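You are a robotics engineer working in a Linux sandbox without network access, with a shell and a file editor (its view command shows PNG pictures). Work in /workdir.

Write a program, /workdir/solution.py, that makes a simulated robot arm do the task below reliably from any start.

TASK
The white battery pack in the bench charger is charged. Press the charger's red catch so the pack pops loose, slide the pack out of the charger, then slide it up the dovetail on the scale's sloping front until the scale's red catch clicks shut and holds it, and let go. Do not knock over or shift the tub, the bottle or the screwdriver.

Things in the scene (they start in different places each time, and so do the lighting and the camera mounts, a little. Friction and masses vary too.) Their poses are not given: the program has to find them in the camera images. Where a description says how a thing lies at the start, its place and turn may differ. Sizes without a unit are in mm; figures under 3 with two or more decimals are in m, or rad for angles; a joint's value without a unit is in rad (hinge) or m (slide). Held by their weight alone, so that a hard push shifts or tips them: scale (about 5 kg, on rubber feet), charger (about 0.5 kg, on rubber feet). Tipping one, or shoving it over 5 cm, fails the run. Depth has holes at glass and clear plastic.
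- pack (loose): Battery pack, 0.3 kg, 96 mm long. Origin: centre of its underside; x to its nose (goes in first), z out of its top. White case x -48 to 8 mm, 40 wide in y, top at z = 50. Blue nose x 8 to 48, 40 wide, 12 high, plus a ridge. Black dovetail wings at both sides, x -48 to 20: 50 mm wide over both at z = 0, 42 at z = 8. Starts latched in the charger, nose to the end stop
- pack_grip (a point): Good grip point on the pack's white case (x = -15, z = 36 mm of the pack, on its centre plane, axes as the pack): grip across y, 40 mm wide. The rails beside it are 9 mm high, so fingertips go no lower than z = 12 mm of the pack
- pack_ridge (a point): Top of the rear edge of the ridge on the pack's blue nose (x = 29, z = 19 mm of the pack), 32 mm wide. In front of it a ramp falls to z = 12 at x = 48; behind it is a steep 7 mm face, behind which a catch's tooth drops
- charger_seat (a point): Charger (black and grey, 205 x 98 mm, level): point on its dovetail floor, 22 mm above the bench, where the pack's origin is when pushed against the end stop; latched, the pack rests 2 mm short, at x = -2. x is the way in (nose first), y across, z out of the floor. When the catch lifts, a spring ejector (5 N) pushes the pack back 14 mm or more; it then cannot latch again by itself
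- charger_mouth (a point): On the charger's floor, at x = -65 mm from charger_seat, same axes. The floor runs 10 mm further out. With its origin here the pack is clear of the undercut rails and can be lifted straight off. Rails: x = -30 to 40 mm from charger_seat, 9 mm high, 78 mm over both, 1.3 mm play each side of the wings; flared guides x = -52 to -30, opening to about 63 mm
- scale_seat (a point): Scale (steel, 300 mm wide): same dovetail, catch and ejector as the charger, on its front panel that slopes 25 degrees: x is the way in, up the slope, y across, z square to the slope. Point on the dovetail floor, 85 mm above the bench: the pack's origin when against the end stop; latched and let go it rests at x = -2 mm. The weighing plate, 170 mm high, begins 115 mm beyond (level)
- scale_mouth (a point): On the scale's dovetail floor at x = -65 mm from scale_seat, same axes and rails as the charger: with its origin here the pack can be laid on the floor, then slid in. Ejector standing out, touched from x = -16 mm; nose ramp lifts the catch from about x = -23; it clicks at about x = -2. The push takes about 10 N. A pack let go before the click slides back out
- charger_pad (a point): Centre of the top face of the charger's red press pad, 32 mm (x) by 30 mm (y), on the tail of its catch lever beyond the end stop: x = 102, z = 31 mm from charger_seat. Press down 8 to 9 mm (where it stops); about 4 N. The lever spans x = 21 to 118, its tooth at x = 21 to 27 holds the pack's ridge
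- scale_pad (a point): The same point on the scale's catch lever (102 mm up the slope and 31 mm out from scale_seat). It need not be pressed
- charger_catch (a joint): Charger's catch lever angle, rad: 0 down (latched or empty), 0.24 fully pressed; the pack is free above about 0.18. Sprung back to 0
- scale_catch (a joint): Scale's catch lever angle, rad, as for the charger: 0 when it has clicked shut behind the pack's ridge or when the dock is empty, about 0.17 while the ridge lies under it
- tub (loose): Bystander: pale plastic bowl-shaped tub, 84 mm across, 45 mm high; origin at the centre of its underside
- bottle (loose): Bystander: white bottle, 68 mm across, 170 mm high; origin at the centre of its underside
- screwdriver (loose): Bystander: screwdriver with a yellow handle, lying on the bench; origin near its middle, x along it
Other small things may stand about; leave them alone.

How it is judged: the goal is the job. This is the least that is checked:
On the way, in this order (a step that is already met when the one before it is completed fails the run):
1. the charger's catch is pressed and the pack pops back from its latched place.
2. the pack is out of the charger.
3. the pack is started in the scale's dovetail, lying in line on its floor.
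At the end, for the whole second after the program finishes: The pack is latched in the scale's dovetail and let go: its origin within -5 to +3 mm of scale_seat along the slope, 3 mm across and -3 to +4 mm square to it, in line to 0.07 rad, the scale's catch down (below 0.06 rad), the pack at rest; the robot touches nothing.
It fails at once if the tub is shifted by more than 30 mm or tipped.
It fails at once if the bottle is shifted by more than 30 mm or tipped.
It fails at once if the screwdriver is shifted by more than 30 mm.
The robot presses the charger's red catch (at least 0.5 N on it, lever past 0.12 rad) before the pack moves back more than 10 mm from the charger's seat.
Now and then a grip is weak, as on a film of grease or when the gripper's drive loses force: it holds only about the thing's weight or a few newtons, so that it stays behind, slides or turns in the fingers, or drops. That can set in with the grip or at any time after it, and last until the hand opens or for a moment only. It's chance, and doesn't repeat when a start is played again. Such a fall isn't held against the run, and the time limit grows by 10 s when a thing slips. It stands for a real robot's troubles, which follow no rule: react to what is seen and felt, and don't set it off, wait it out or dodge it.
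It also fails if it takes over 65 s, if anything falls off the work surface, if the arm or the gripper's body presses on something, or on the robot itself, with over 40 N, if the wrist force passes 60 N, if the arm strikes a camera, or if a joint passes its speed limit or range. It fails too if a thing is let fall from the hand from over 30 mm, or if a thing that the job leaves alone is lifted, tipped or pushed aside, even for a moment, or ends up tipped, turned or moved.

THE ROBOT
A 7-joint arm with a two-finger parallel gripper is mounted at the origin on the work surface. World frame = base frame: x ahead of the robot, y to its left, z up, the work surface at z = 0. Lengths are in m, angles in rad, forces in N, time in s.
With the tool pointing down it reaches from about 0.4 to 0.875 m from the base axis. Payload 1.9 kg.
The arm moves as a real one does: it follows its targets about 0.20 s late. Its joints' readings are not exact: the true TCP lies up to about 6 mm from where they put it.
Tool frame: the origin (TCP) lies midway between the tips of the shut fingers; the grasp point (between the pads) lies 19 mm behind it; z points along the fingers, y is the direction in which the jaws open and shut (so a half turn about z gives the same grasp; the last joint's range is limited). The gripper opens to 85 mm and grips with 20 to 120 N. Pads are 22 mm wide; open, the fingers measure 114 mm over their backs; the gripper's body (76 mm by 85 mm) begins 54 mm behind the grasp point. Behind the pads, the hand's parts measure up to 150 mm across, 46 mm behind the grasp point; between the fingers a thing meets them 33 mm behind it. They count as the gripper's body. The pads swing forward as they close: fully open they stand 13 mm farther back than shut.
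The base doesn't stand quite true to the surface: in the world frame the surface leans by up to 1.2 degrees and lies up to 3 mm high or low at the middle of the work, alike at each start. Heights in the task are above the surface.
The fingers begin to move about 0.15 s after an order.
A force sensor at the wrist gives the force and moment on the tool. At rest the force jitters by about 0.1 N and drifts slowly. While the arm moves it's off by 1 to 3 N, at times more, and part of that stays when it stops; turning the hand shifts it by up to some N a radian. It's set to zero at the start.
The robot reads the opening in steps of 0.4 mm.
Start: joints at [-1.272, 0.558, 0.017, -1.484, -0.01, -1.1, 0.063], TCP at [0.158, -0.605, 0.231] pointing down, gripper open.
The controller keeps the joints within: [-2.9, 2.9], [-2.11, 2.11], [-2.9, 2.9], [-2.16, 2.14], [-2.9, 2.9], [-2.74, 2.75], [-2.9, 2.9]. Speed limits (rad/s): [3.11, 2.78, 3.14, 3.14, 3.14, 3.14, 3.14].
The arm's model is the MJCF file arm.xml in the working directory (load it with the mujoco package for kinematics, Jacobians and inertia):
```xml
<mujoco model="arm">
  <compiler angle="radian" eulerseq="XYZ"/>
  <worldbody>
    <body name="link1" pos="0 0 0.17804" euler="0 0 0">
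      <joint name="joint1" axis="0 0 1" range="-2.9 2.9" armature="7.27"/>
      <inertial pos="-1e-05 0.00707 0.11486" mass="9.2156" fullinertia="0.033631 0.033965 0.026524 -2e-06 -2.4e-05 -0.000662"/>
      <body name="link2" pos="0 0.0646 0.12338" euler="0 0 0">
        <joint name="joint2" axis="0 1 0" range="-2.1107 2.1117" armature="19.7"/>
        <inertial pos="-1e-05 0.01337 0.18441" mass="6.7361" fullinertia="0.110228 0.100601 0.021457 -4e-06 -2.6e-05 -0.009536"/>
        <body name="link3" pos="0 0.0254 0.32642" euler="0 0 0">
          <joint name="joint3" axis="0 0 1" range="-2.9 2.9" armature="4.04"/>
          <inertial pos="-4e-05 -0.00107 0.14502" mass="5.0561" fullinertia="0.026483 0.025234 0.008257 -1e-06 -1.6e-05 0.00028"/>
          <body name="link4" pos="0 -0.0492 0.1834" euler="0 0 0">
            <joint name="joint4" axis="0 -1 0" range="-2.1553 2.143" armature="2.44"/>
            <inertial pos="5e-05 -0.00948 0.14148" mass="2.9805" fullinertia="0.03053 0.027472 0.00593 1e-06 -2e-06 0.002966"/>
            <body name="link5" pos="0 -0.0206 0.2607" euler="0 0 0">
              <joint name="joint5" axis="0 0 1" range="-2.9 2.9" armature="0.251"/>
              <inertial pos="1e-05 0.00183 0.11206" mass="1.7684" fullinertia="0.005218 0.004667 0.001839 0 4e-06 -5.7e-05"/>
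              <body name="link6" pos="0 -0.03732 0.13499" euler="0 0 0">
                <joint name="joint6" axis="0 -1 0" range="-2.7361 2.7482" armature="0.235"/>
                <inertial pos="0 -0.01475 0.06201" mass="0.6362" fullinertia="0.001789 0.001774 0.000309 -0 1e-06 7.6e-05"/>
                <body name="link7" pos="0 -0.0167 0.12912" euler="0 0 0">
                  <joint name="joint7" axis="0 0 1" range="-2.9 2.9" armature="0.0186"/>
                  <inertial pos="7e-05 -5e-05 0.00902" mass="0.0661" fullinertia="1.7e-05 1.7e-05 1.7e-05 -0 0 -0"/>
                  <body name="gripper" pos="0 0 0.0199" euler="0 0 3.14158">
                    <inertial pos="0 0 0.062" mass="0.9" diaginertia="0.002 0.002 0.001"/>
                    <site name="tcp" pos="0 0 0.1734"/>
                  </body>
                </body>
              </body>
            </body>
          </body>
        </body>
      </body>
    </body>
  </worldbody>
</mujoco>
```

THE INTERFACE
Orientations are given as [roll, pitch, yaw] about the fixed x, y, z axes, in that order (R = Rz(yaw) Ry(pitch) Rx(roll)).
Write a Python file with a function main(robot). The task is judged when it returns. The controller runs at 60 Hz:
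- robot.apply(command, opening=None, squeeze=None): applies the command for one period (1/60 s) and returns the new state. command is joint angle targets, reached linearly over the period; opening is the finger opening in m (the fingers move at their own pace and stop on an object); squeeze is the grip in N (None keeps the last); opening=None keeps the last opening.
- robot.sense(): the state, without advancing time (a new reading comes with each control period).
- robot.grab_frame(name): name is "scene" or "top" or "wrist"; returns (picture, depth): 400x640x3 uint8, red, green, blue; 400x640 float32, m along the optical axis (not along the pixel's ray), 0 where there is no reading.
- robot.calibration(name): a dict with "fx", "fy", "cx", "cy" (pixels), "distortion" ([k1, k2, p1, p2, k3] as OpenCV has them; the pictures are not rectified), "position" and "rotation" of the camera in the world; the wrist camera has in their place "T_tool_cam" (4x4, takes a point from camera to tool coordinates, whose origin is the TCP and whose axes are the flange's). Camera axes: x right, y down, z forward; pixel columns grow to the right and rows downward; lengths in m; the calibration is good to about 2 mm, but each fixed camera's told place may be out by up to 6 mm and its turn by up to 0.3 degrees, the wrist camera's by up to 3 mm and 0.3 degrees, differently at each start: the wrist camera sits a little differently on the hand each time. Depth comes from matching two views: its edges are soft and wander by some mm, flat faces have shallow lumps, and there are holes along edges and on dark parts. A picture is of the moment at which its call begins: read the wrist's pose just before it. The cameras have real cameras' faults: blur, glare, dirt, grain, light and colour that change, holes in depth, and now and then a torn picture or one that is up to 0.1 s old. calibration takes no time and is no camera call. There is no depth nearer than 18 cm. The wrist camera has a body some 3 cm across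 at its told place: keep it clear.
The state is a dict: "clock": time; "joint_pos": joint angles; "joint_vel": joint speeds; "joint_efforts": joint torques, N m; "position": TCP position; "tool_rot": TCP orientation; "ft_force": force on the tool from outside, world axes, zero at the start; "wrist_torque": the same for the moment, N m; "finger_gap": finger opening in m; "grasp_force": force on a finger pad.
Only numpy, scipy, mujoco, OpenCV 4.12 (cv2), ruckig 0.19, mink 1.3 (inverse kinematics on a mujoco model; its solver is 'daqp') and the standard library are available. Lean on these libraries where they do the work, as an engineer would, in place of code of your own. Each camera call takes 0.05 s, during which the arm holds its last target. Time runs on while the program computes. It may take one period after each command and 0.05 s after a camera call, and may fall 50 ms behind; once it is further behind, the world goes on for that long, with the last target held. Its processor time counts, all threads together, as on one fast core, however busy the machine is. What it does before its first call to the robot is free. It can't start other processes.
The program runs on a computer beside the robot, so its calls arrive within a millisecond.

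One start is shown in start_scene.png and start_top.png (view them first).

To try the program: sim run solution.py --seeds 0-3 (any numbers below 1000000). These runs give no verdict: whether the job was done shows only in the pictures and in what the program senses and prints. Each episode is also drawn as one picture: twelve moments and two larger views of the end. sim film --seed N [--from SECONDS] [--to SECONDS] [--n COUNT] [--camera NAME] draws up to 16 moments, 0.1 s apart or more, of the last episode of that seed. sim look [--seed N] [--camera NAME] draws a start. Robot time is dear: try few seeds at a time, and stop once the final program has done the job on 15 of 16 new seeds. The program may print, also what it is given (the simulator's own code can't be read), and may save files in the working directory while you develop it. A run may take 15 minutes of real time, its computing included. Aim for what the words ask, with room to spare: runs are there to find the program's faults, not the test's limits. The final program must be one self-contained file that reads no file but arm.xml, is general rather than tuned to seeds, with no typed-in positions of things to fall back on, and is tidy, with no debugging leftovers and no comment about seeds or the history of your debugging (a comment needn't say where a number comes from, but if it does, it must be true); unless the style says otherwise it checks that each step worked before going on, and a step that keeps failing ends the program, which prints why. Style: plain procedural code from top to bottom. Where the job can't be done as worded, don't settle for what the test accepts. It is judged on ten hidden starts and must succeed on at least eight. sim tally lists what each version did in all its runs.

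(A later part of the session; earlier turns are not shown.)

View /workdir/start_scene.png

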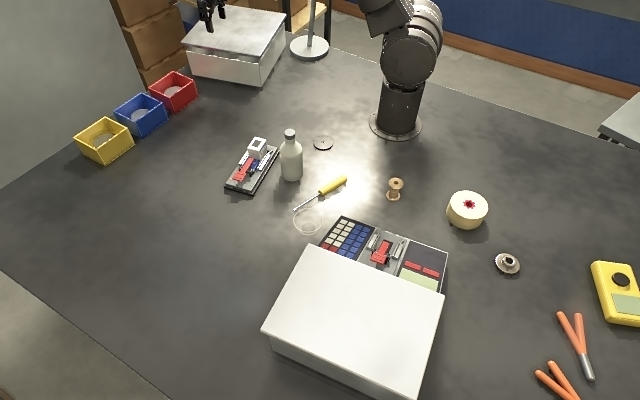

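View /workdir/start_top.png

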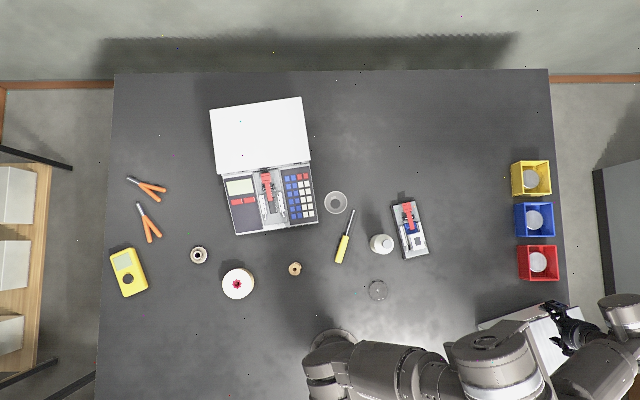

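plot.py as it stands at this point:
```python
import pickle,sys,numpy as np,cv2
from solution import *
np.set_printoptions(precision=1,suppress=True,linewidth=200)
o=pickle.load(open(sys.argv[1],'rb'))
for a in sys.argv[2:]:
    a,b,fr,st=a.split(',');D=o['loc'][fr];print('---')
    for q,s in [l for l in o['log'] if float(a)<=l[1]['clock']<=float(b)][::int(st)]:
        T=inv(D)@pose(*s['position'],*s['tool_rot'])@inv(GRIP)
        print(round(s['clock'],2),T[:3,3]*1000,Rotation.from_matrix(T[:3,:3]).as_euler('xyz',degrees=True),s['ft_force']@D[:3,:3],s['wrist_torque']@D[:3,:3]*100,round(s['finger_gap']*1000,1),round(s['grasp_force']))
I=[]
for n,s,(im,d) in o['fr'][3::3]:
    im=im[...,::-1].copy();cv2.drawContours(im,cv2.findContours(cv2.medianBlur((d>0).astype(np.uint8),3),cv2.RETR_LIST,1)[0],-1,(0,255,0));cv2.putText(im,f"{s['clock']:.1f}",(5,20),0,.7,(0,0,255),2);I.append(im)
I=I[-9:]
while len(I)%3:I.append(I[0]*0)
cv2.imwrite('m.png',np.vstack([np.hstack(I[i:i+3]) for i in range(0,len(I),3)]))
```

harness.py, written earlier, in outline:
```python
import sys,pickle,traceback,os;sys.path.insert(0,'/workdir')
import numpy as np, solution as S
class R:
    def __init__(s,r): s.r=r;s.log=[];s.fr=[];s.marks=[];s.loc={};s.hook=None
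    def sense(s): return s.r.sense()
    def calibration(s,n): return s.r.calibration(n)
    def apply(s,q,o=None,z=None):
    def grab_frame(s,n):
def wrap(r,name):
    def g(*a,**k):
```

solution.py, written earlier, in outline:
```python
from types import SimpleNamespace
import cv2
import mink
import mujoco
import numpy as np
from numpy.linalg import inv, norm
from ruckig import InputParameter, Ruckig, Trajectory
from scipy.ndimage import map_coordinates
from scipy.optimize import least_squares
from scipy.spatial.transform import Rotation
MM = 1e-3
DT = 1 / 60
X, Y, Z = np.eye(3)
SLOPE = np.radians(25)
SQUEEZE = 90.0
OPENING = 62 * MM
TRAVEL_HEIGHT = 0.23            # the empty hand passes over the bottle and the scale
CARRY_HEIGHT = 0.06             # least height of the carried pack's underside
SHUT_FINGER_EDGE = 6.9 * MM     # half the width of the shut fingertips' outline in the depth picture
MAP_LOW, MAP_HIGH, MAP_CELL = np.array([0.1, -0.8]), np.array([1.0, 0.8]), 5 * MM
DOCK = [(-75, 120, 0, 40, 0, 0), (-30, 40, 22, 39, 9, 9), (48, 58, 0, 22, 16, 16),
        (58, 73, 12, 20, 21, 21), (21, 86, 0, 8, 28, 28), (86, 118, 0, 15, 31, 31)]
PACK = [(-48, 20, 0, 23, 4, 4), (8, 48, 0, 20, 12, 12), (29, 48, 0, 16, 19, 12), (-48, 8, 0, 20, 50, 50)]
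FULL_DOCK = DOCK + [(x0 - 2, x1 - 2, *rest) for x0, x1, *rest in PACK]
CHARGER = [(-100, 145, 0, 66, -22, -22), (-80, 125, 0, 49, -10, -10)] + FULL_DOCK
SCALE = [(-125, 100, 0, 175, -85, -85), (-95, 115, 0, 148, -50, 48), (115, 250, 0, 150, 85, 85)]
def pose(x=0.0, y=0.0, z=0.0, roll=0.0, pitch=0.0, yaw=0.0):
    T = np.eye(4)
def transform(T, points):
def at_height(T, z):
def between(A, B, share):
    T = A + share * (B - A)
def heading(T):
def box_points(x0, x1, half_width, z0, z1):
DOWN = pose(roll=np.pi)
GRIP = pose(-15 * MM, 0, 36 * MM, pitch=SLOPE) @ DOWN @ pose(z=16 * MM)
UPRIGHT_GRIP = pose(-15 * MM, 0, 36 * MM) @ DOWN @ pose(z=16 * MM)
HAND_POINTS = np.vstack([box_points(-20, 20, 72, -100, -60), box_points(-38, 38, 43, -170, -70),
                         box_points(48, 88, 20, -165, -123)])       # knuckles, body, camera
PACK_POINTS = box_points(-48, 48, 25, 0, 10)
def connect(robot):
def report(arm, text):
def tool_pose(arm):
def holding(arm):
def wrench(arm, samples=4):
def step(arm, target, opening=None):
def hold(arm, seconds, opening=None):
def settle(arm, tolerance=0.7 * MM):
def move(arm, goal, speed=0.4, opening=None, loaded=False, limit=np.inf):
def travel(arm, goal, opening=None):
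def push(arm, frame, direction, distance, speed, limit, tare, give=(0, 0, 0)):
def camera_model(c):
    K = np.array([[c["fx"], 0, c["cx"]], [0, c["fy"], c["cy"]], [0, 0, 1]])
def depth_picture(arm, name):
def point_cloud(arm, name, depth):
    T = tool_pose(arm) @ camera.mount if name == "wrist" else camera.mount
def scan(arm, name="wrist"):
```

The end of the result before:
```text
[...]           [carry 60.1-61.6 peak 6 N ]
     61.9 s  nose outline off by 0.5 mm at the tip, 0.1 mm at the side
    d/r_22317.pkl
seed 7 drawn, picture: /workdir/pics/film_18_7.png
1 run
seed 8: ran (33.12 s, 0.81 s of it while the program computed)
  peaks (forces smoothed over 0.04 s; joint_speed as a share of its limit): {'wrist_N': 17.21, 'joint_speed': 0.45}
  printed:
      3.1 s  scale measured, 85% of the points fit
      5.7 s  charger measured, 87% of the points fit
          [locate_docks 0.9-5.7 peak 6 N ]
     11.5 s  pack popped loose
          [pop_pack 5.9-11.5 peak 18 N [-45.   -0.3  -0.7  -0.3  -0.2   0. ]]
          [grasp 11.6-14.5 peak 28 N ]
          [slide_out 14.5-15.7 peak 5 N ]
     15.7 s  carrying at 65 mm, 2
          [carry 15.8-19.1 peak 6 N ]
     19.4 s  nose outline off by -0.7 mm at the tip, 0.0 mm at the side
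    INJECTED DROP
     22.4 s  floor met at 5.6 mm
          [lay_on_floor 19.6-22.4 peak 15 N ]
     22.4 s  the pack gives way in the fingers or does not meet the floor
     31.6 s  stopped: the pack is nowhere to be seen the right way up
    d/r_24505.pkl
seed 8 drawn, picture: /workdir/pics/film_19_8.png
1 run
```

```bash
cd /workdir; python plot.py d/r_20447.pkl 23.8,24.9,bench,3 33.5,35.4,scale,5 | cut -c1-120;  python plot.py d/r_24505.pkl; cp m.png m2.png; python plot.py d/r_22317.pkl 25.2,27.4,scale,4 45,47,scale,5; sim film --seed 7 --from 25 --to 28 --n 6 --camera wrist
```

View /workdir/pics/film_19_8.png

View /workdir/m.png

```text
---
23.81 [468.1  85.2  -0.1] [  0.    0.  -36.9] [-0.6  0.4  0.5] [-16.2 -20.4  -1.5] 62.2 0
23.86 [467.   85.2  -0.4] [ -0.    0.1 -37. ] [-1.   0.5  0.5] [-15.8 -21.2  -1.3] 62.2 0
23.91 [465.8  85.2  -0.7] [ -0.1   0.2 -37. ] [-0.3  0.2  0.2] [-16.6 -21.5   0.4] 62.2 0
23.96 [464.7  85.3  -1.1] [ -0.1   0.2 -37.1] [-0.3  0.1 -0.3] [-16.1 -21.3  -1.2] 62.2 0
24.01 [463.7  85.6  -1.2] [ -0.2   0.2 -37.1] [ 0.3  0.5 -0.3] [-17.4 -21.1   0.2] 62.2 0
24.06 [463.   86.3  -0.9] [ -0.1   0.2 -37.1] [0.2 0.1 0. ] [-17.6 -20.6  -0.5] 62.2 0
24.11 [462.6  87.1  -0.3] [ -0.1   0.2 -37. ] [ 0.1  0.2 -0.2] [-17.1 -19.9  -0.7] 62.2 0
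24.16 [462.6  87.9   0.4] [ -0.1   0.2 -37. ] [-0.3 -0.1  0.5] [-16.1 -21.1   0.2] 62.2 0
24.21 [462.7  88.5   0.9] [ -0.    0.1 -37. ] [-0.5 -0.   0.3] [-16.5 -21.2  -0.5] 62.2 0
24.26 [462.8  88.9   1.3] [ -0.    0.1 -36.9] [-0.3 -0.1  0.2] [-16.2 -20.9  -1.5] 62.2 0
24.31 [462.8  89.2   1.6] [  0.    0.  -36.9] [-0.1  0.2  0.3] [-16.6 -22.   -0.3] 62.2 0
24.36 [462.8  89.5   1.7] [  0.    0.  -36.9] [-0.1  0.1  0.3] [-16.7 -21.4  -0.2] 62.2 0
24.41 [462.7  89.6   1.7] [  0.    0.  -36.9] [-0.4  0.   0.2] [-16.9 -21.7   0.1] 62.2 0
24.46 [462.7  89.8   1.8] [  0.    0.  -36.9] [-0.5 -0.  -0. ] [-16.2 -22.8   0.3] 56.1 0
24.51 [462.7  89.8   1.8] [  0.    0.  -36.9] [-0.2  0.   0. ] [-17.1 -21.5   0.7] 48.9 0
24.56 [462.7  89.8   1.8] [  0.    0.  -36.9] [-0.3  0.   0.2] [-17.3 -21.7   0.1] 41.3 0
24.61 [462.8  89.8   2.1] [  0.    0.  -36.9] [ 0.8 -5.7 27.3] [-32.3 160.1  34.3] 38.7 91
24.66 [462.9  89.9   2.2] [  0.   -0.  -36.9] [-0.8  0.6 -1.8] [-21.4 -24.5   0.1] 38.7 90
24.71 [462.9  89.9   2.2] [  0.   -0.  -36.9] [-0.4 -0.1 -1.1] [-26.6 -25.8   0.4] 38.7 90
24.76 [462.9  89.9   2.2] [  0.   -0.  -36.9] [-0.2 -0.1 -0.8] [-24.2 -22.8   0.3] 38.7 90
24.81 [462.9  89.9   2.2] [  0.   -0.  -36.9] [-0.3  0.  -0.8] [-23.1 -23.4  -0.5] 38.7 90
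24.86 [462.9  89.9   2.2] [  0.   -0.  -36.9] [-0.2  0.  -0.8] [-22.8 -23.5  -0.3] 38.7 90
---
33.51 [-56.5   0.5   0.3] [ 0. -0. -0.] [-1.6  0.3 -2. ] [-3.6  2.2  0. ] 38.7 91
33.59 [-54.4   0.5   0.3] [ 0. -0. -0.] [-1.9 -0.1 -1.5] [-2.   2.8 -0.9] 38.7 91
33.67 [-52.3   0.5   0.3] [ 0. -0. -0.] [-2.   0.1 -1.6] [-1.7  3.  -1.9] 38.7 91
33.76 [-50.3   0.4   0.3] [ 0. -0. -0.] [-1.5  0.4 -2.4] [-2.3  3.  -1.4] 38.7 91
33.84 [-48.2   0.4   0.3] [ 0. -0. -0.] [-1.3 -0.5 -1.9] [-14.7  16.3   5.1] 38.7 91
33.92 [-47.7   0.6   0.5] [ 0.1  0.2 -0.1] [-8.3 -2.7 -1.3] [-56.3 141.3  26. ] 38.7 91
34.01 [-47.5   0.6   0.7] [ 0.1  0.4 -0.1] [-13.4  -3.7   1. ] [-82.4 233.6  40.2] 38.7 91
34.09 [-47.2   0.7   0.9] [ 0.2  0.6 -0.2] [-18.2  -5.    2.4] [-108.7  325.    54.4] 38.7 91
34.17 [-46.8   0.8   1. ] [ 0.2  0.8 -0.2] [-21.5  -4.7   2.5] [-103.5  380.6   58. ] 38.7 91
34.26 [-43.2   0.1   0.2] [ 0.1  0.4 -0.2] [-0.3 -2.1 -1.1] [-37.8  -8.    5.9] 38.7 92
34.34 [-41.9  -0.3  -0.4] [-0.   0.1 -0.1] [-3.2  0.3 10.5] [18.7 68.7 -0.2] 38.7 93
34.42 [-42.5  -0.2  -0.8] [-0.  -0.2 -0. ] [ 5.4 -1.5 22.3] [ 3.8 -2.   1.8] 38.7 95
34.51 [-44.4   0.2  -0.7] [-0.1 -0.3 -0. ] [ 5.5 -7.2 14.8] [-109.3  -42.5   18.8] 38.7 94
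34.59 [-46.    0.6  -0.7] [-0.1 -0.5  0. ] [  7.6 -12.5  13.4] [-213.3  -64.1   34.7] 38.7 94
34.67 [-48.8   1.3  -0.7] [-0.1 -0.5  0.1] [  4.6 -10.5   4.9] [-207.1  -59.1   19.1] 38.7 93
34.76 [-52.4   1.4  -0.7] [-0.1 -0.4  0.1] [  4.5 -12.    8.1] [-209.5  -58.4   15. ] 38.7 93
34.84 [-55.4   1.4  -0.7] [-0.1 -0.4  0.1] [  4.  -10.4   5.9] [-191.3  -62.2   11.3] 38.7 93
34.92 [-58.5   1.3  -0.8] [-0.1 -0.4  0.1] [ 3.4 -9.7  6.4] [-173.8  -61.3    8.5] 38.7 93
35.01 [-61.6   1.3  -0.8] [-0.  -0.4  0.1] [ 3.5 -8.9  6.8] [-158.2  -59.3    7. ] 38.7 93
35.09 [-64.6   1.3  -0.8] [-0.  -0.3  0.1] [ 3.6 -8.   6. ] [-141.4  -58.1    4.8] 38.7 93
35.17 [-67.7   1.3  -0.9] [-0.  -0.3  0.1] [ 3.4 -6.7  5.8] [-126.3  -55.4    2.7] 38.7 93
35.26 [-70.8   1.3  -0.9] [ 0.  -0.3  0.1] [ 2.2 -6.1  5.7] [-106.7  -54.3    1. ] 38.7 93
35.34 [-73.9   1.4  -0.9] [ 0.  -0.3  0.1] [ 2.  -4.7  5.7] [-81.4 -46.    1.2] 38.7 93
picture: /workdir/pics/part_0_7.png
Traceback (most recent call last):
  File "/workdir/plot.py", line 4, in <module>
    o=pickle.load(open(sys.argv[1],'rb'))
                  ~~~~^^^^^^^^^^^^^^^^^^
FileNotFoundError: [Errno 2] No such file or directory: 'd/r_22317.pkl'
```

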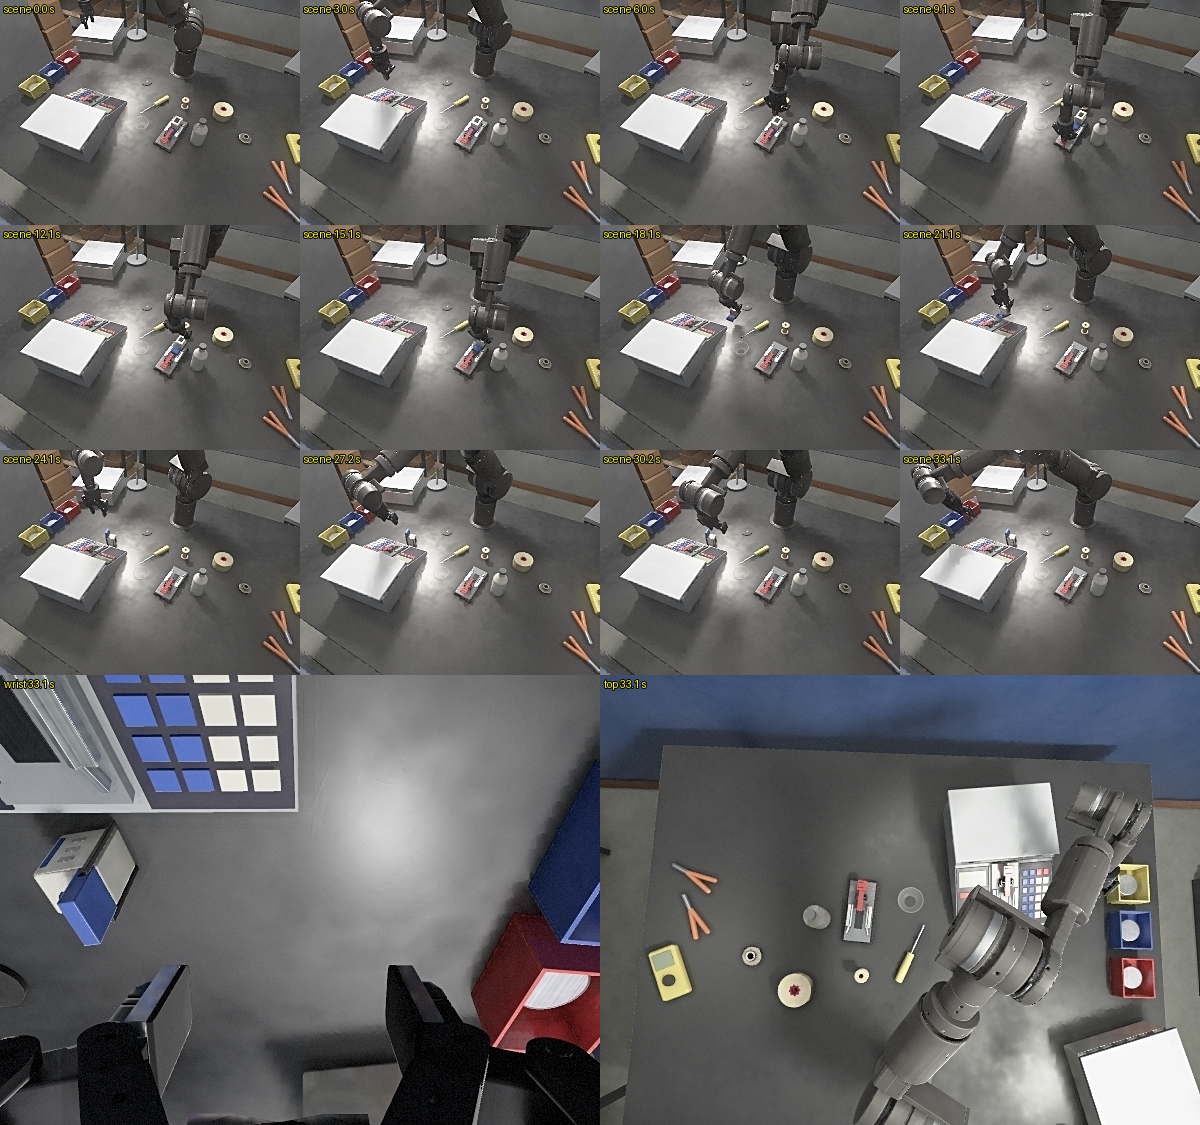

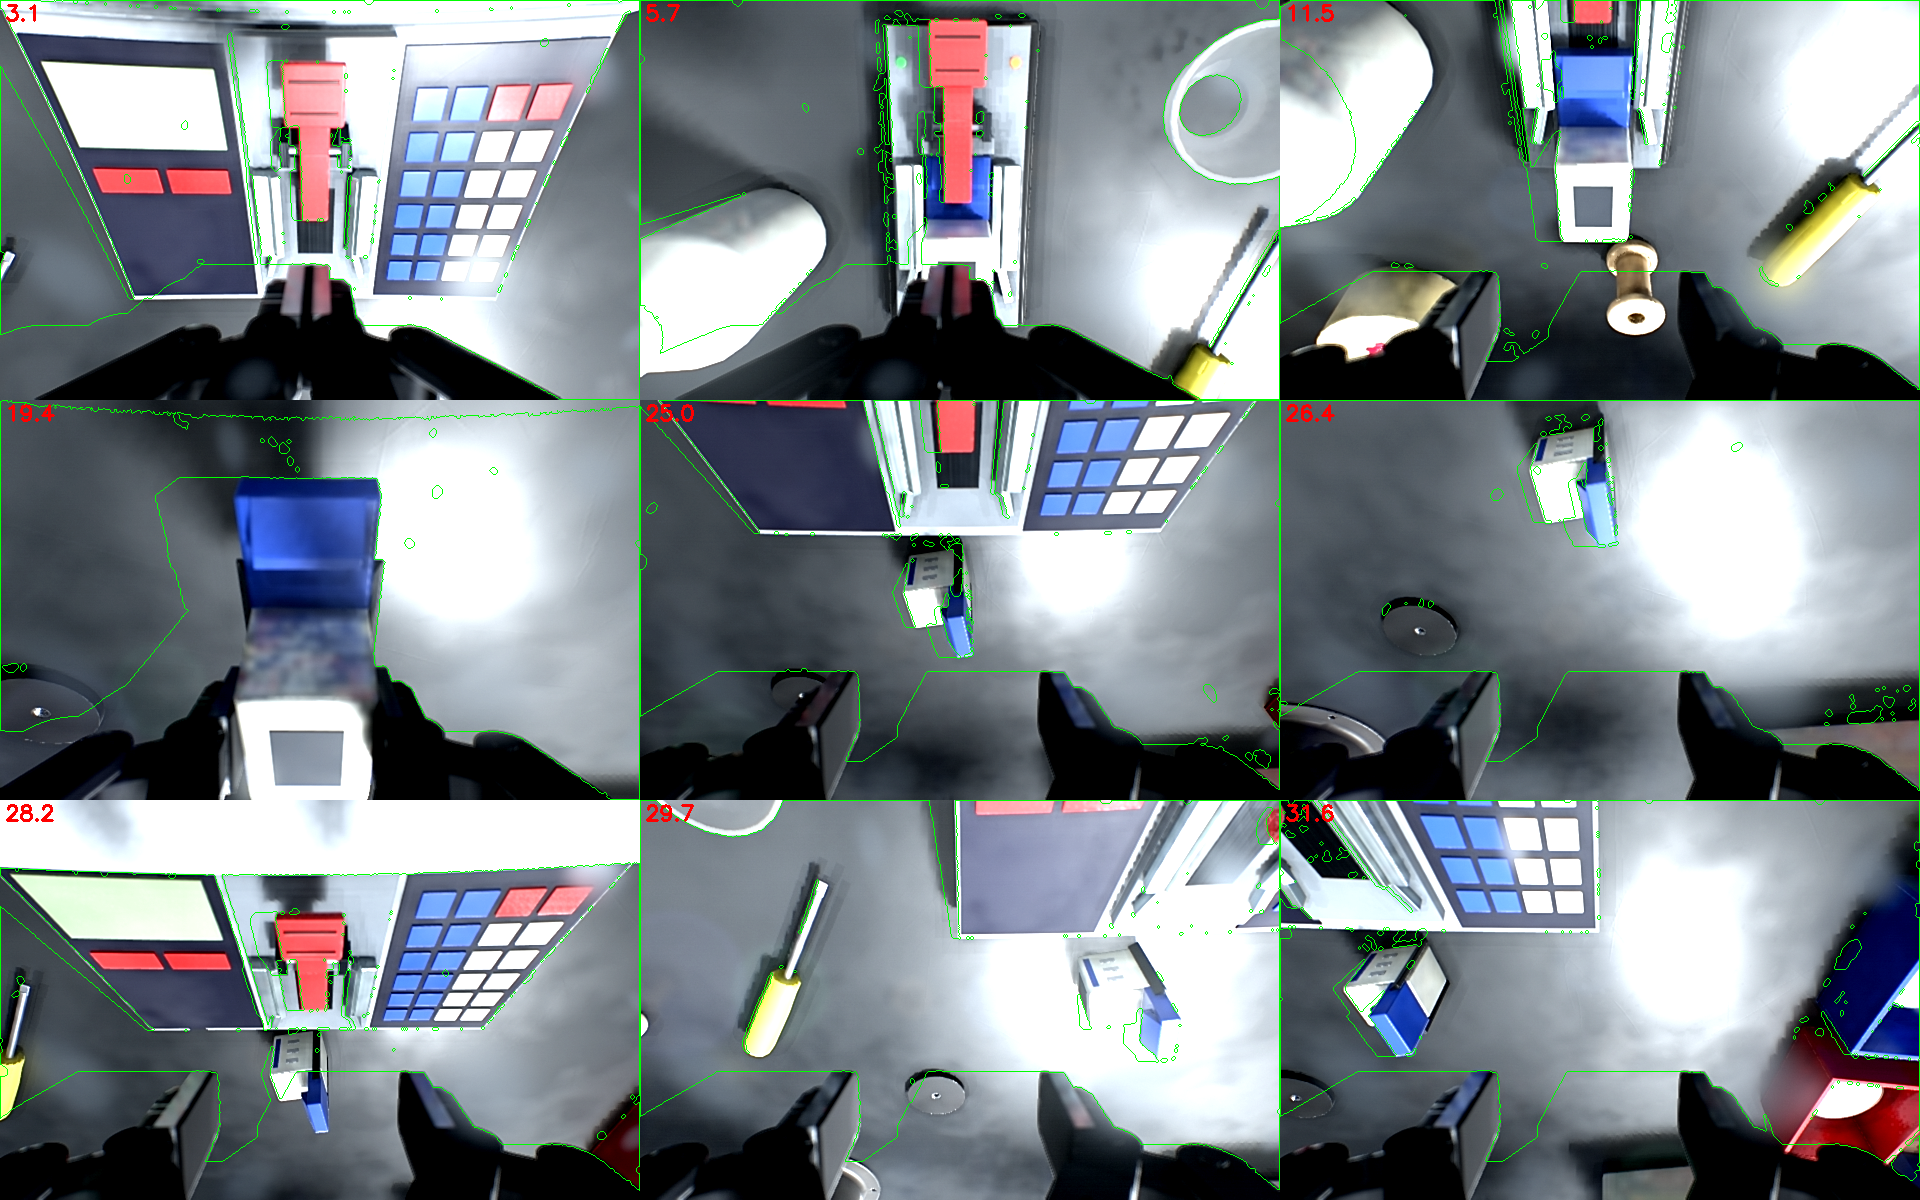

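View /workdir/pics/part_0_7.png

```bash
cd /workdir; cat > i_short.py <<'E'
import sys;sys.path.insert(0,'/workdir')
import harness, solution as S
def main(robot):
    def setup(r):
        f=S.slide_back
        def g(*a): f(*a);raise RuntimeError('enough')
        S.slide_back=g
        c=S.centre_wrist_camera
        def h(arm,d):
            m=arm.cameras['wrist'].mount;c(arm,d);print('offset',(m-arm.cameras['wrist'].mount)[1,3]*1e3)
        S.centre_wrist_camera=h
    harness.main(robot,setup)
E
sim run i_short.py --seeds 7; f=$(ls -t d/r_*|head -1); python plot.py $f 14.6,15.8,charger,6 24.6,28,scale,4
```

View /workdir/m.png

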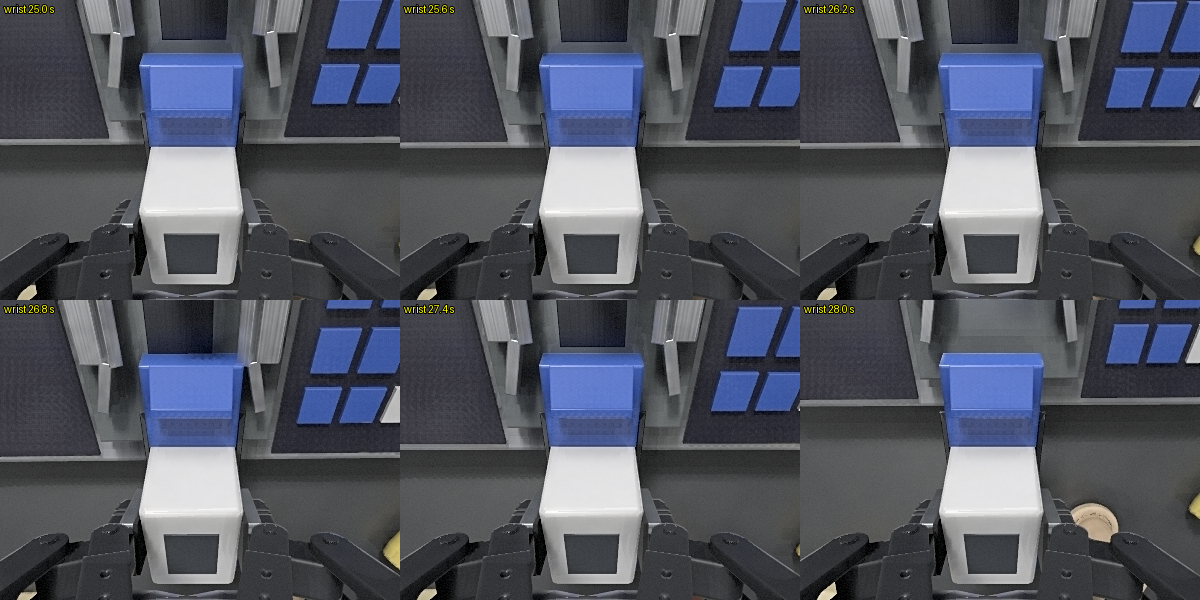

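```text
seed 7: ran (28.89 s, 0.56 s of it while the program computed)
  peaks (forces smoothed over 0.04 s; joint_speed as a share of its limit): {'wrist_N': 32.69, 'joint_speed': 0.41}
  printed:
    offset -0.2000000000000005
      3.6 s  scale measured, 85% of the points fit
      6.4 s  charger measured, 87% of the points fit
          [locate_docks 0.7-6.4 peak 7 N ]
     12.3 s  pack popped loose
          [pop_pack 6.6-12.3 peak 19 N [-37.   -1.3  -1.   -0.8  -0.1  -0.6]]
          [grasp 12.5-15.4 peak 26 N ]
          [slide_out 15.4-16.8 peak 5 N ]
     16.8 s  carrying at 101 mm, 4
          [carry 16.8-22.1 peak 6 N ]
     22.4 s  nose outline off by -0.4 mm at the tip, -0.1 mm at the side
     25.7 s  floor met at -0.2 mm
          [lay_on_floor 22.6-25.7 peak 10 N ]
          [slide_home 25.7-27.2 peak 35 N ]
     27.2 s  the pack did not go home (hand at -74 mm)
          [slide_back 27.2-27.5 peak 33 N ]
     27.5 s  stopped: enough
    d/r_27147.pkl
seed 7 drawn, picture: /workdir/pics/film_20_7.png
1 run
---
14.61 [-34.6   1.1  -3.3] [-0.3 -0.9 -0. ] [-0.4  0.5 -1.3] [ -0.1 -26.7   0.4] 62.2 0
14.71 [-36.5   1.   -2.8] [-0.3 -1.  -0.1] [-0.5  0.  -0. ] [ -0.7 -26.8   0.2] 62.2 0
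14.81 [-36.9   0.6  -1.4] [-0.4 -1.1 -0.1] [-0.3  0.4 -0.1] [  0.6 -27.3   1.2] 62.2 0
14.91 [-36.9   0.4  -0.6] [-0.4 -1.1 -0. ] [-0.1 -0.   0.6] [ -0.2 -27.6   0.9] 62.2 0
15.01 [-36.9   0.3  -0.3] [-0.4 -1.2 -0. ] [-0.1 -0.1 -0.1] [ -0.1 -28.1   0.4] 62.2 0
15.11 [-36.9   0.3  -0.3] [-0.4 -1.2  0. ] [-0.3 -0.1 -0.2] [ -1.  -27.9   0.1] 51.2 0
15.21 [-36.9  -0.    0.1] [-0.5 -1.2  0.1] [1.6 1.1 9.6] [22.2  5.6 -7.8] 38.7 89
15.31 [-37.   -0.2   0.2] [-0.5 -1.2  0. ] [ 0.2 -0.  -0.5] [  6.  -33.2  -2.6] 38.7 90
15.41 [-37.   -0.2   0.2] [-0.5 -1.2  0. ] [ 0.  -0.  -0.6] [  4.4 -33.9  -1.4] 38.7 90
15.51 [-37.   -0.2   0.2] [-0.5 -1.2  0.1] [ 0.6 -0.5 -1.1] [ -4.1 -42.9   0.1] 38.7 90
15.61 [-38.6   0.1   0.2] [-0.5 -1.2 -0. ] [ 1.4 -2.8 -1.6] [-53.4 -60.1  10. ] 38.7 90
15.71 [-42.5   0.2   0.4] [-0.4 -1.2 -0. ] [ 1.4 -1.2 -4.4] [-31.3 -62.4   5.5] 38.7 91
---
24.61 [-84.5   0.    6. ] [ 0.  -0.1 -0. ] [-1.6 -0.1 -2.6] [-0.   0.6  0.7] 38.7 91
24.68 [-84.6   0.1   5.7] [ 0. -0. -0.] [-1.7 -0.1 -2.3] [-0.2  2.5  0.2] 38.7 91
24.74 [-84.7   0.1   5.2] [ 0. -0. -0.] [-1.6 -0.2 -2.4] [-0.5  0.9 -0. ] 38.7 91
24.81 [-84.8   0.    4.7] [ 0. -0. -0.] [-1.6 -0.1 -2.5] [-0.4  2.4  0.4] 38.7 91
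24.88 [-84.9   0.    4.3] [-0. -0. -0.] [-1.6 -0.1 -2.4] [-0.7  0.8 -0.2] 38.7 91
24.94 [-84.9   0.    3.9] [-0. -0. -0.] [-1.3  0.  -2.8] [-1.4  1.7 -0.2] 38.7 91
25.01 [-84.9   0.    3.5] [-0. -0. -0.] [-1.4  0.1 -2.7] [-1.1  1.6  0.6] 38.7 91
25.07 [-84.9   0.    3.1] [ 0. -0. -0.] [-1.6 -0.4 -2.5] [-1.   1.8  0.4] 38.7 91
25.14 [-84.9   0.    2.7] [ 0. -0. -0.] [-1.6 -0.1 -2.4] [0.5 1.3 0.5] 38.7 91
25.21 [-84.9   0.1   2.3] [ 0. -0. -0.] [-1.4  0.  -2.7] [-0.8  1.5  0.7] 38.7 91
25.27 [-84.9   0.    1.9] [ 0. -0. -0.] [-1.4 -0.1 -2.4] [-0.2  1.6  0.7] 38.7 91
25.34 [-84.9   0.    1.5] [ 0. -0. -0.] [-1.2  0.4 -2.5] [-0.4  1.1  0.3] 38.7 91
25.41 [-84.9   0.    1.1] [ 0. -0. -0.] [-1.  -0.2 -2.4] [-0.9  0.9  0.8] 38.7 91
25.48 [-84.9   0.1   0.7] [ 0. -0. -0.] [-1.2 -0.  -2.5] [0.7 0.7 0.9] 38.7 91
25.54 [-84.9   0.1   0.3] [ 0. -0. -0.] [-1.6 -0.1 -1. ] [ 0.2  7.9 -0. ] 38.7 91
25.61 [-85.1   0.1   0. ] [-0.  0.  0.] [-1.7 -0.2  4.8] [ 1.2 21.2  0.2] 38.7 91
25.68 [-85.2   0.   -0.2] [-0.  0.  0.] [-2.3 -0.2 10.2] [-2.4 40.3  0. ] 38.7 92
25.74 [-85.3   0.   -0.3] [-0.   0.1  0. ] [-1.8 -0.6 12.6] [-8.9 33.3 -0.7] 38.7 92
25.81 [-85.3   0.   -0.3] [-0.   0.1  0. ] [-4.1 -0.  14. ] [ 2.6 79.1 -0.4] 38.7 92
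25.88 [-85.4  -0.   -0.5] [-0.   0.1  0.1] [-2.6  1.1 17.5] [22.9 56.4 -6.7] 38.7 93
25.94 [-85.6  -0.   -0.8] [-0.1  0.1  0. ] [-5.  -0.6 28.5] [ -2.7 132.4  -3.5] 38.7 94
26.01 [-85.7  -0.1  -0.9] [-0.1  0.2  0.1] [-3.5  1.8 34.3] [ 46.3 132.9 -17.6] 38.7 95
26.07 [-85.6  -0.2  -0.8] [-0.1  0.3  0.1] [-4.9  3.6 30.5] [ 75.3 131.4 -14.9] 38.7 95
26.14 [-85.6  -0.5  -0.7] [-0.1  0.3  0.2] [-4.6  5.6 28.3] [113.2 120.5 -16.1] 38.7 94
26.21 [-85.5  -0.9  -0.7] [-0.1  0.4  0.2] [-3.4  6.3 27.6] [131.1  92.7 -16. ] 38.7 94
26.27 [-85.5  -1.6  -0.7] [-0.2  0.4  0.2] [-2.5  6.4 27.3] [142.5  67.6 -15.6] 38.7 94
26.34 [-85.5  -2.4  -0.7] [-0.2  0.5  0.2] [-1.1  7.2 27.7] [153.2  45.9 -16.5] 38.7 94
26.41 [-85.4  -3.   -0.5] [-0.3  0.6  0.2] [-4.8  5.6 27.7] [132.7 113.7 -11.3] 38.7 94
26.48 [-85.1  -3.5  -0.4] [-0.4  0.7  0.2] [-6.4  4.6 26.3] [110.9 150.5  -5.8] 38.7 94
26.54 [-84.8  -3.9  -0.2] [-0.4  0.8  0.2] [-7.3  2.5 25.7] [ 85.5 172.7  -2.4] 38.7 94
26.61 [-84.2  -4.3  -0.2] [-0.5  0.8  0.2] [-8.1  1.6 26.2] [ 60.6 187.    2. ] 38.7 94
26.68 [-83.6  -4.6  -0.1] [-0.5  0.9  0.2] [-8.3  0.1 25.4] [ 42.1 192.1   6.3] 38.7 94
26.74 [-82.6  -4.8  -0. ] [-0.6  0.9  0.2] [-8.9 -0.2 24.9] [ 26.3 194.3   6.4] 38.7 94
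26.81 [-81.3  -4.9   0. ] [-0.6  0.9  0.2] [-9.5 -0.2 25.1] [ 19.8 195.5   8.6] 38.7 94
26.88 [-79.8  -5.    0.1] [-0.6  1.   0.1] [-8.5 -0.9 25. ] [ 16.  195.2   8.9] 38.7 94
26.94 [-78.1  -4.9   0.1] [-0.6  1.   0.1] [-9.  -1.4 24.3] [ 14.8 195.9   9.1] 38.7 94
27.01 [-76.5  -4.9   0.1] [-0.6  1.   0.1] [-8.7 -1.1 24.2] [ 14.3 195.4   8.5] 38.7 94
27.07 [-75.1  -4.9   0.2] [-0.6  1.   0.1] [-12.5   0.3  25.6] [ 40.3 268.5  -2. ] 38.7 94
27.14 [-74.4  -5.2   0.4] [-0.6  1.1  0.2] [-17.9   3.   24.9] [102.1 370.6 -20.9] 38.7 93
27.21 [-74.   -5.4   0.7] [-0.7  1.2  0.2] [-21.2   2.9  22.8] [ 89.5 434.  -25.8] 38.7 93
27.27 [-73.7  -5.4   0.8] [-0.7  1.3  0.3] [-19.1   1.9  18.9] [ 63.2 382.1 -24.3] 38.7 92
27.34 [-73.7  -4.9   0.6] [-0.7  1.2  0.1] [-14.   -5.3  19.5] [-77.8 287.5  -1.2] 38.7 93
27.41 [-74.4  -3.7  -0.3] [-0.5  0.7 -0.1] [ 0.4 -5.9 23. ] [-78.3  16.3   8.7] 38.7 94
27.48 [-75.5  -2.4  -0.4] [-0.3  0.4 -0.3] [ 3.2 -1.2 18.7] [ -2.4 -56.4  -1.4] 38.7 94
27.54 [-77.7  -2.   -0.2] [-0.2  0.3 -0.3] [ 2.  -0.1 10.5] [ 12.1 -43.9  -1.6] 38.7 92
```

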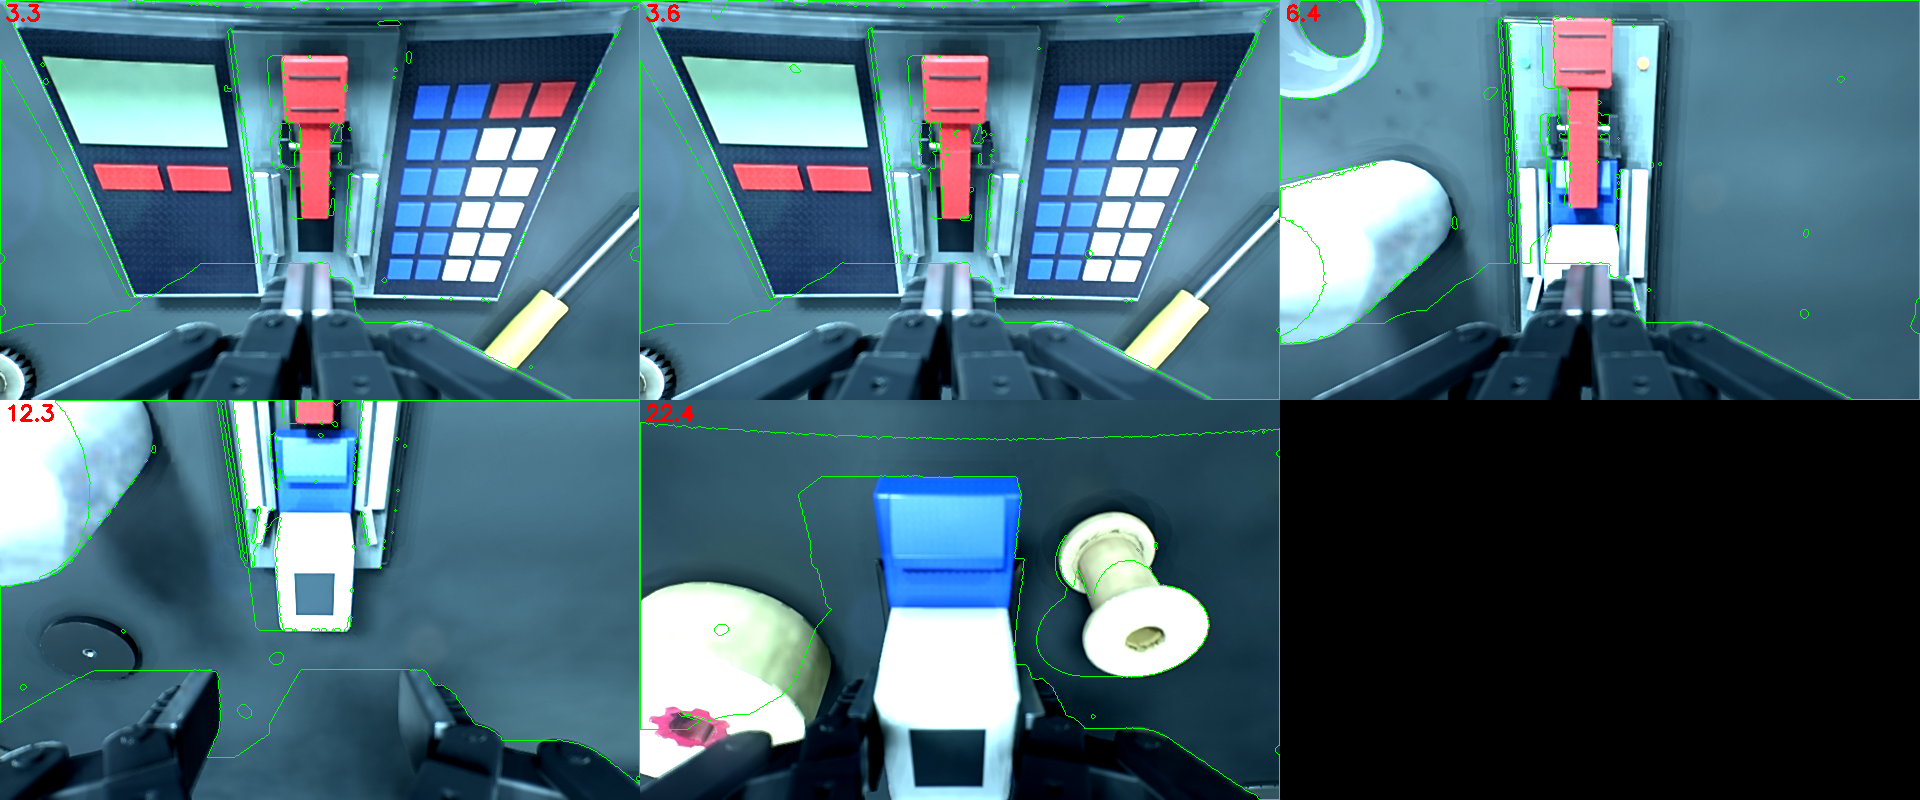

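```bash
cd /workdir; python - <<'E'
import pickle,numpy as np
np.set_printoptions(precision=3,suppress=True,linewidth=200)
o=pickle.load(open('d/r_27147.pkl','rb'));print(o['loc']['scale'][:3,3],o['loc']['charger'][:3,3])
for q,s in [l for l in o['log'] if 22<l[1]['clock']<27.5][::12]: print(round(s['clock'],2),q,(q-s['joint_pos'])*1000)
E
cat > k2.py <<'E'
import pickle,glob,numpy as np
from solution import *
np.set_printoptions(precision=3,suppress=True,linewidth=200)
m=mujoco.MjModel.from_xml_path('arm.xml');c=mink.Configuration(m);t=mink.FrameTask('tcp','site',1.,.3);p=mink.PostureTask(m,np.array([0,0,1e-2,0,0,0,0]));p.set_target(np.zeros(7))
def ik(T):
    c.update(np.array([np.arctan2(T[1,3],T[0,3]),.56,0,-1.5,0,-1.1,0]));t.set_target(mink.SE3.from_matrix(T))
    for _ in range(30): c.integrate_inplace(mink.solve_ik(c,[t,p],1.,'daqp',1e-6,limits=[]),1.)
    return c.q
o=pickle.load(open('d/r_27147.pkl','rb'));S=o['loc']['scale']
for lean in (25,30,35):
    G=pose(-.015,0,.036,pitch=np.radians(lean))@DOWN@pose(z=.016)
    for dx in (0,-.02):
        print(lean,dx,[ik(pose(dx)@S@pose(x,0,z)@G)[3].round(3) for x,z in((-.095,.03),(-.085,0),(-.065,0),(0,0))])
    for x,y,yaw in ((.56,-.35,.3),(.56,-.35,-.3),(.58,.36,.3)): print('   c',ik(pose(x,y,.022,yaw=yaw)@pose(-.035)@G), ik(pose(x,y,.022,yaw=yaw)@pose(-.035)@G@pose(-.025,0,-.21)))
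E
python k2.py
```

```text
[0.494 0.184 0.087] [ 0.419 -0.3    0.025]
22.01 [ 0.475  0.597  0.    -1.995  0.302 -0.945  0.373] [ -0.258  18.639   0.155 -12.736  12.852  24.44   -8.94 ]
22.21 [ 0.475  0.597  0.    -1.995  0.302 -0.945  0.373] [ 0.034  0.076  0.123 -3.267  3.719  4.311 -1.472]
22.56 [ 0.475  0.597 -0.    -1.995  0.302 -0.945  0.373] [ 0.027  0.022  0.118 -0.533  0.622  0.261 -0.002]
22.76 [ 0.479  0.587 -0.    -2.003  0.29  -0.919  0.385] [  4.527 -10.076   0.099  -7.073 -12.154  23.948  12.28 ]
22.96 [ 0.499  0.551 -0.    -2.036  0.233 -0.809  0.442] [ 23.146 -37.804   0.011 -28.892 -57.17   93.78   50.638]
23.16 [ 0.529  0.514 -0.    -2.089  0.131 -0.653  0.546] [ 34.363 -38.078  -0.037 -47.608 -98.096 139.405  93.343]
23.36 [ 0.563  0.502 -0.019 -2.123  0.055 -0.549  0.626] [ 40.663 -15.163 -18.481 -32.438 -77.295  99.998  73.535]
23.56 [ 0.583  0.505 -0.04  -2.123  0.058 -0.535  0.624] [ 24.818  -1.161 -27.387  -4.503 -16.94   24.992  12.209]
23.76 [ 0.579  0.509 -0.037 -2.123  0.056 -0.53   0.624] [ 2.164  3.373 -3.004 -0.533 -5.71   7.758  2.294]
23.96 [ 0.568  0.524 -0.029 -2.123  0.05  -0.515  0.626] [-10.215  17.146   6.972  -0.13   -6.839  12.938   2.191]
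24.16 [ 0.562  0.532 -0.024 -2.123  0.045 -0.507  0.628] [-11.185   9.802  10.765  -0.124  -4.409   8.032   1.71 ]
24.36 [ 0.562  0.532 -0.023 -2.123  0.045 -0.507  0.628] [-2.676  0.668  2.494 -0.147 -0.9    1.362  0.361]
24.56 [ 0.56   0.534 -0.022 -2.123  0.044 -0.505  0.629] [-1.694  2.126  1.862 -0.161 -0.986  1.706  0.42 ]
24.76 [ 0.559  0.536 -0.021 -2.123  0.043 -0.502  0.629] [-1.79   2.466  1.651 -0.144 -1.261  2.136  0.578]
24.96 [ 0.557  0.539 -0.019 -2.123  0.041 -0.5    0.63 ] [-1.704  2.08   1.497 -0.126 -1.281  2.194  0.626]
25.16 [ 0.555  0.541 -0.018 -2.123  0.04  -0.498  0.631] [-1.721  2.163  1.496 -0.159 -1.331  2.194  0.655]
25.36 [ 0.553  0.543 -0.016 -2.123  0.039 -0.495  0.632] [-1.738  2.172  1.464 -0.118 -1.358  2.232  0.672]
25.56 [ 0.551  0.546 -0.015 -2.123  0.037 -0.493  0.632] [-1.774  2.179  1.473 -0.123 -1.473  2.33   0.765]
25.76 [ 0.546  0.541 -0.009 -2.123  0.03  -0.498  0.639] [-5.817 -4.167  6.124 -0.149 -7.612 -2.899  6.119]
25.96 [ 0.536  0.538  0.    -2.119  0.02  -0.504  0.644] [-9.284 -6.348  6.19   4.959 -8.479 -8.139  3.802]
26.16 [ 0.532  0.538  0.    -2.113  0.02  -0.51   0.641] [ -5.944  -5.206  -0.887  11.406  -2.963 -10.405  -1.193]
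26.36 [ 0.529  0.539  0.    -2.106  0.02  -0.517  0.638] [ -5.44   -4.828  -1.645  17.981  -1.354 -12.516  -4.102]
26.56 [ 0.525  0.539  0.    -2.099  0.019 -0.524  0.635] [-5.542 -4.982 -1.595 20.383 -1.821 -9.43  -5.174]
26.76 [ 0.519  0.538  0.    -2.088  0.019 -0.535  0.629] [ -7.061  -5.412  -1.558  24.619  -2.43  -11.103  -7.382]
26.96 [ 0.513  0.539  0.    -2.077  0.018 -0.546  0.624] [ -7.13   -5.014  -1.553  25.457  -2.98  -11.156  -7.863]
27.16 [ 0.507  0.539  0.    -2.066  0.018 -0.557  0.619] [-7.713 -4.611 -1.714 26.806 -3.783 -8.902 -7.353]
27.36 [ 0.534  0.535 -0.    -2.114  0.02  -0.512  0.643] [ 19.314  -8.705  -2.424 -22.083  -1.008  34.652  13.407]
25 0 [np.float64(-2.16), np.float64(-2.128), np.float64(-2.084), np.float64(-1.934)]
25 -0.02 [np.float64(-2.204), np.float64(-2.174), np.float64(-2.131), np.float64(-1.984)]
   c [-0.431  0.954 -0.    -1.377 -0.312 -1.163 -0.555] [-0.372  0.843 -0.    -1.029 -0.267 -1.618 -0.637]
   c [-0.485  0.99  -0.    -1.26  -0.08  -1.322 -0.148] [-0.47   0.938  0.    -0.811 -0.074 -1.823 -0.173]
   c [ 0.573  1.028  0.    -1.145  0.116 -1.392  0.228] [ 0.551  1.003  0.    -0.651  0.112 -1.91   0.266]
30 0 [np.float64(-2.093), np.float64(-2.059), np.float64(-2.015), np.float64(-1.863)]
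30 -0.02 [np.float64(-2.137), np.float64(-2.105), np.float64(-2.062), np.float64(-1.913)]
   c [-0.41   0.997 -0.    -1.32  -0.35  -1.257 -0.528] [-0.341  0.929 -0.    -0.909 -0.307 -1.729 -0.623]
   c [-0.48   1.045 -0.    -1.172 -0.09  -1.443 -0.144] [-0.462  1.068  0.    -0.589 -0.089 -2.001 -0.178]
   c [ 0.565  1.085  0.    -1.046  0.131 -1.519  0.224] [ 0.539  1.164  0.    -0.35   0.141 -2.134  0.284]
35 0 [np.float64(-2.029), np.float64(-1.993), np.float64(-1.948), np.float64(-1.793)]
35 -0.02 [np.float64(-2.075), np.float64(-2.041), np.float64(-1.997), np.float64(-1.845)]
   c [-0.391  1.042  0.    -1.261 -0.384 -1.35  -0.507] [-0.313  1.024  0.    -0.774 -0.35  -1.847 -0.622]
   c [-0.475  1.102 -0.    -1.08  -0.1   -1.563 -0.143] [-0.455  1.265 -0.    -0.218 -0.115 -2.26  -0.201]
   c [ 0.557  1.145 -0.    -0.943  0.147 -1.647  0.224] [ 0.489  1.44  -0.006 -0.05   0.354 -2.29   0.494]
```

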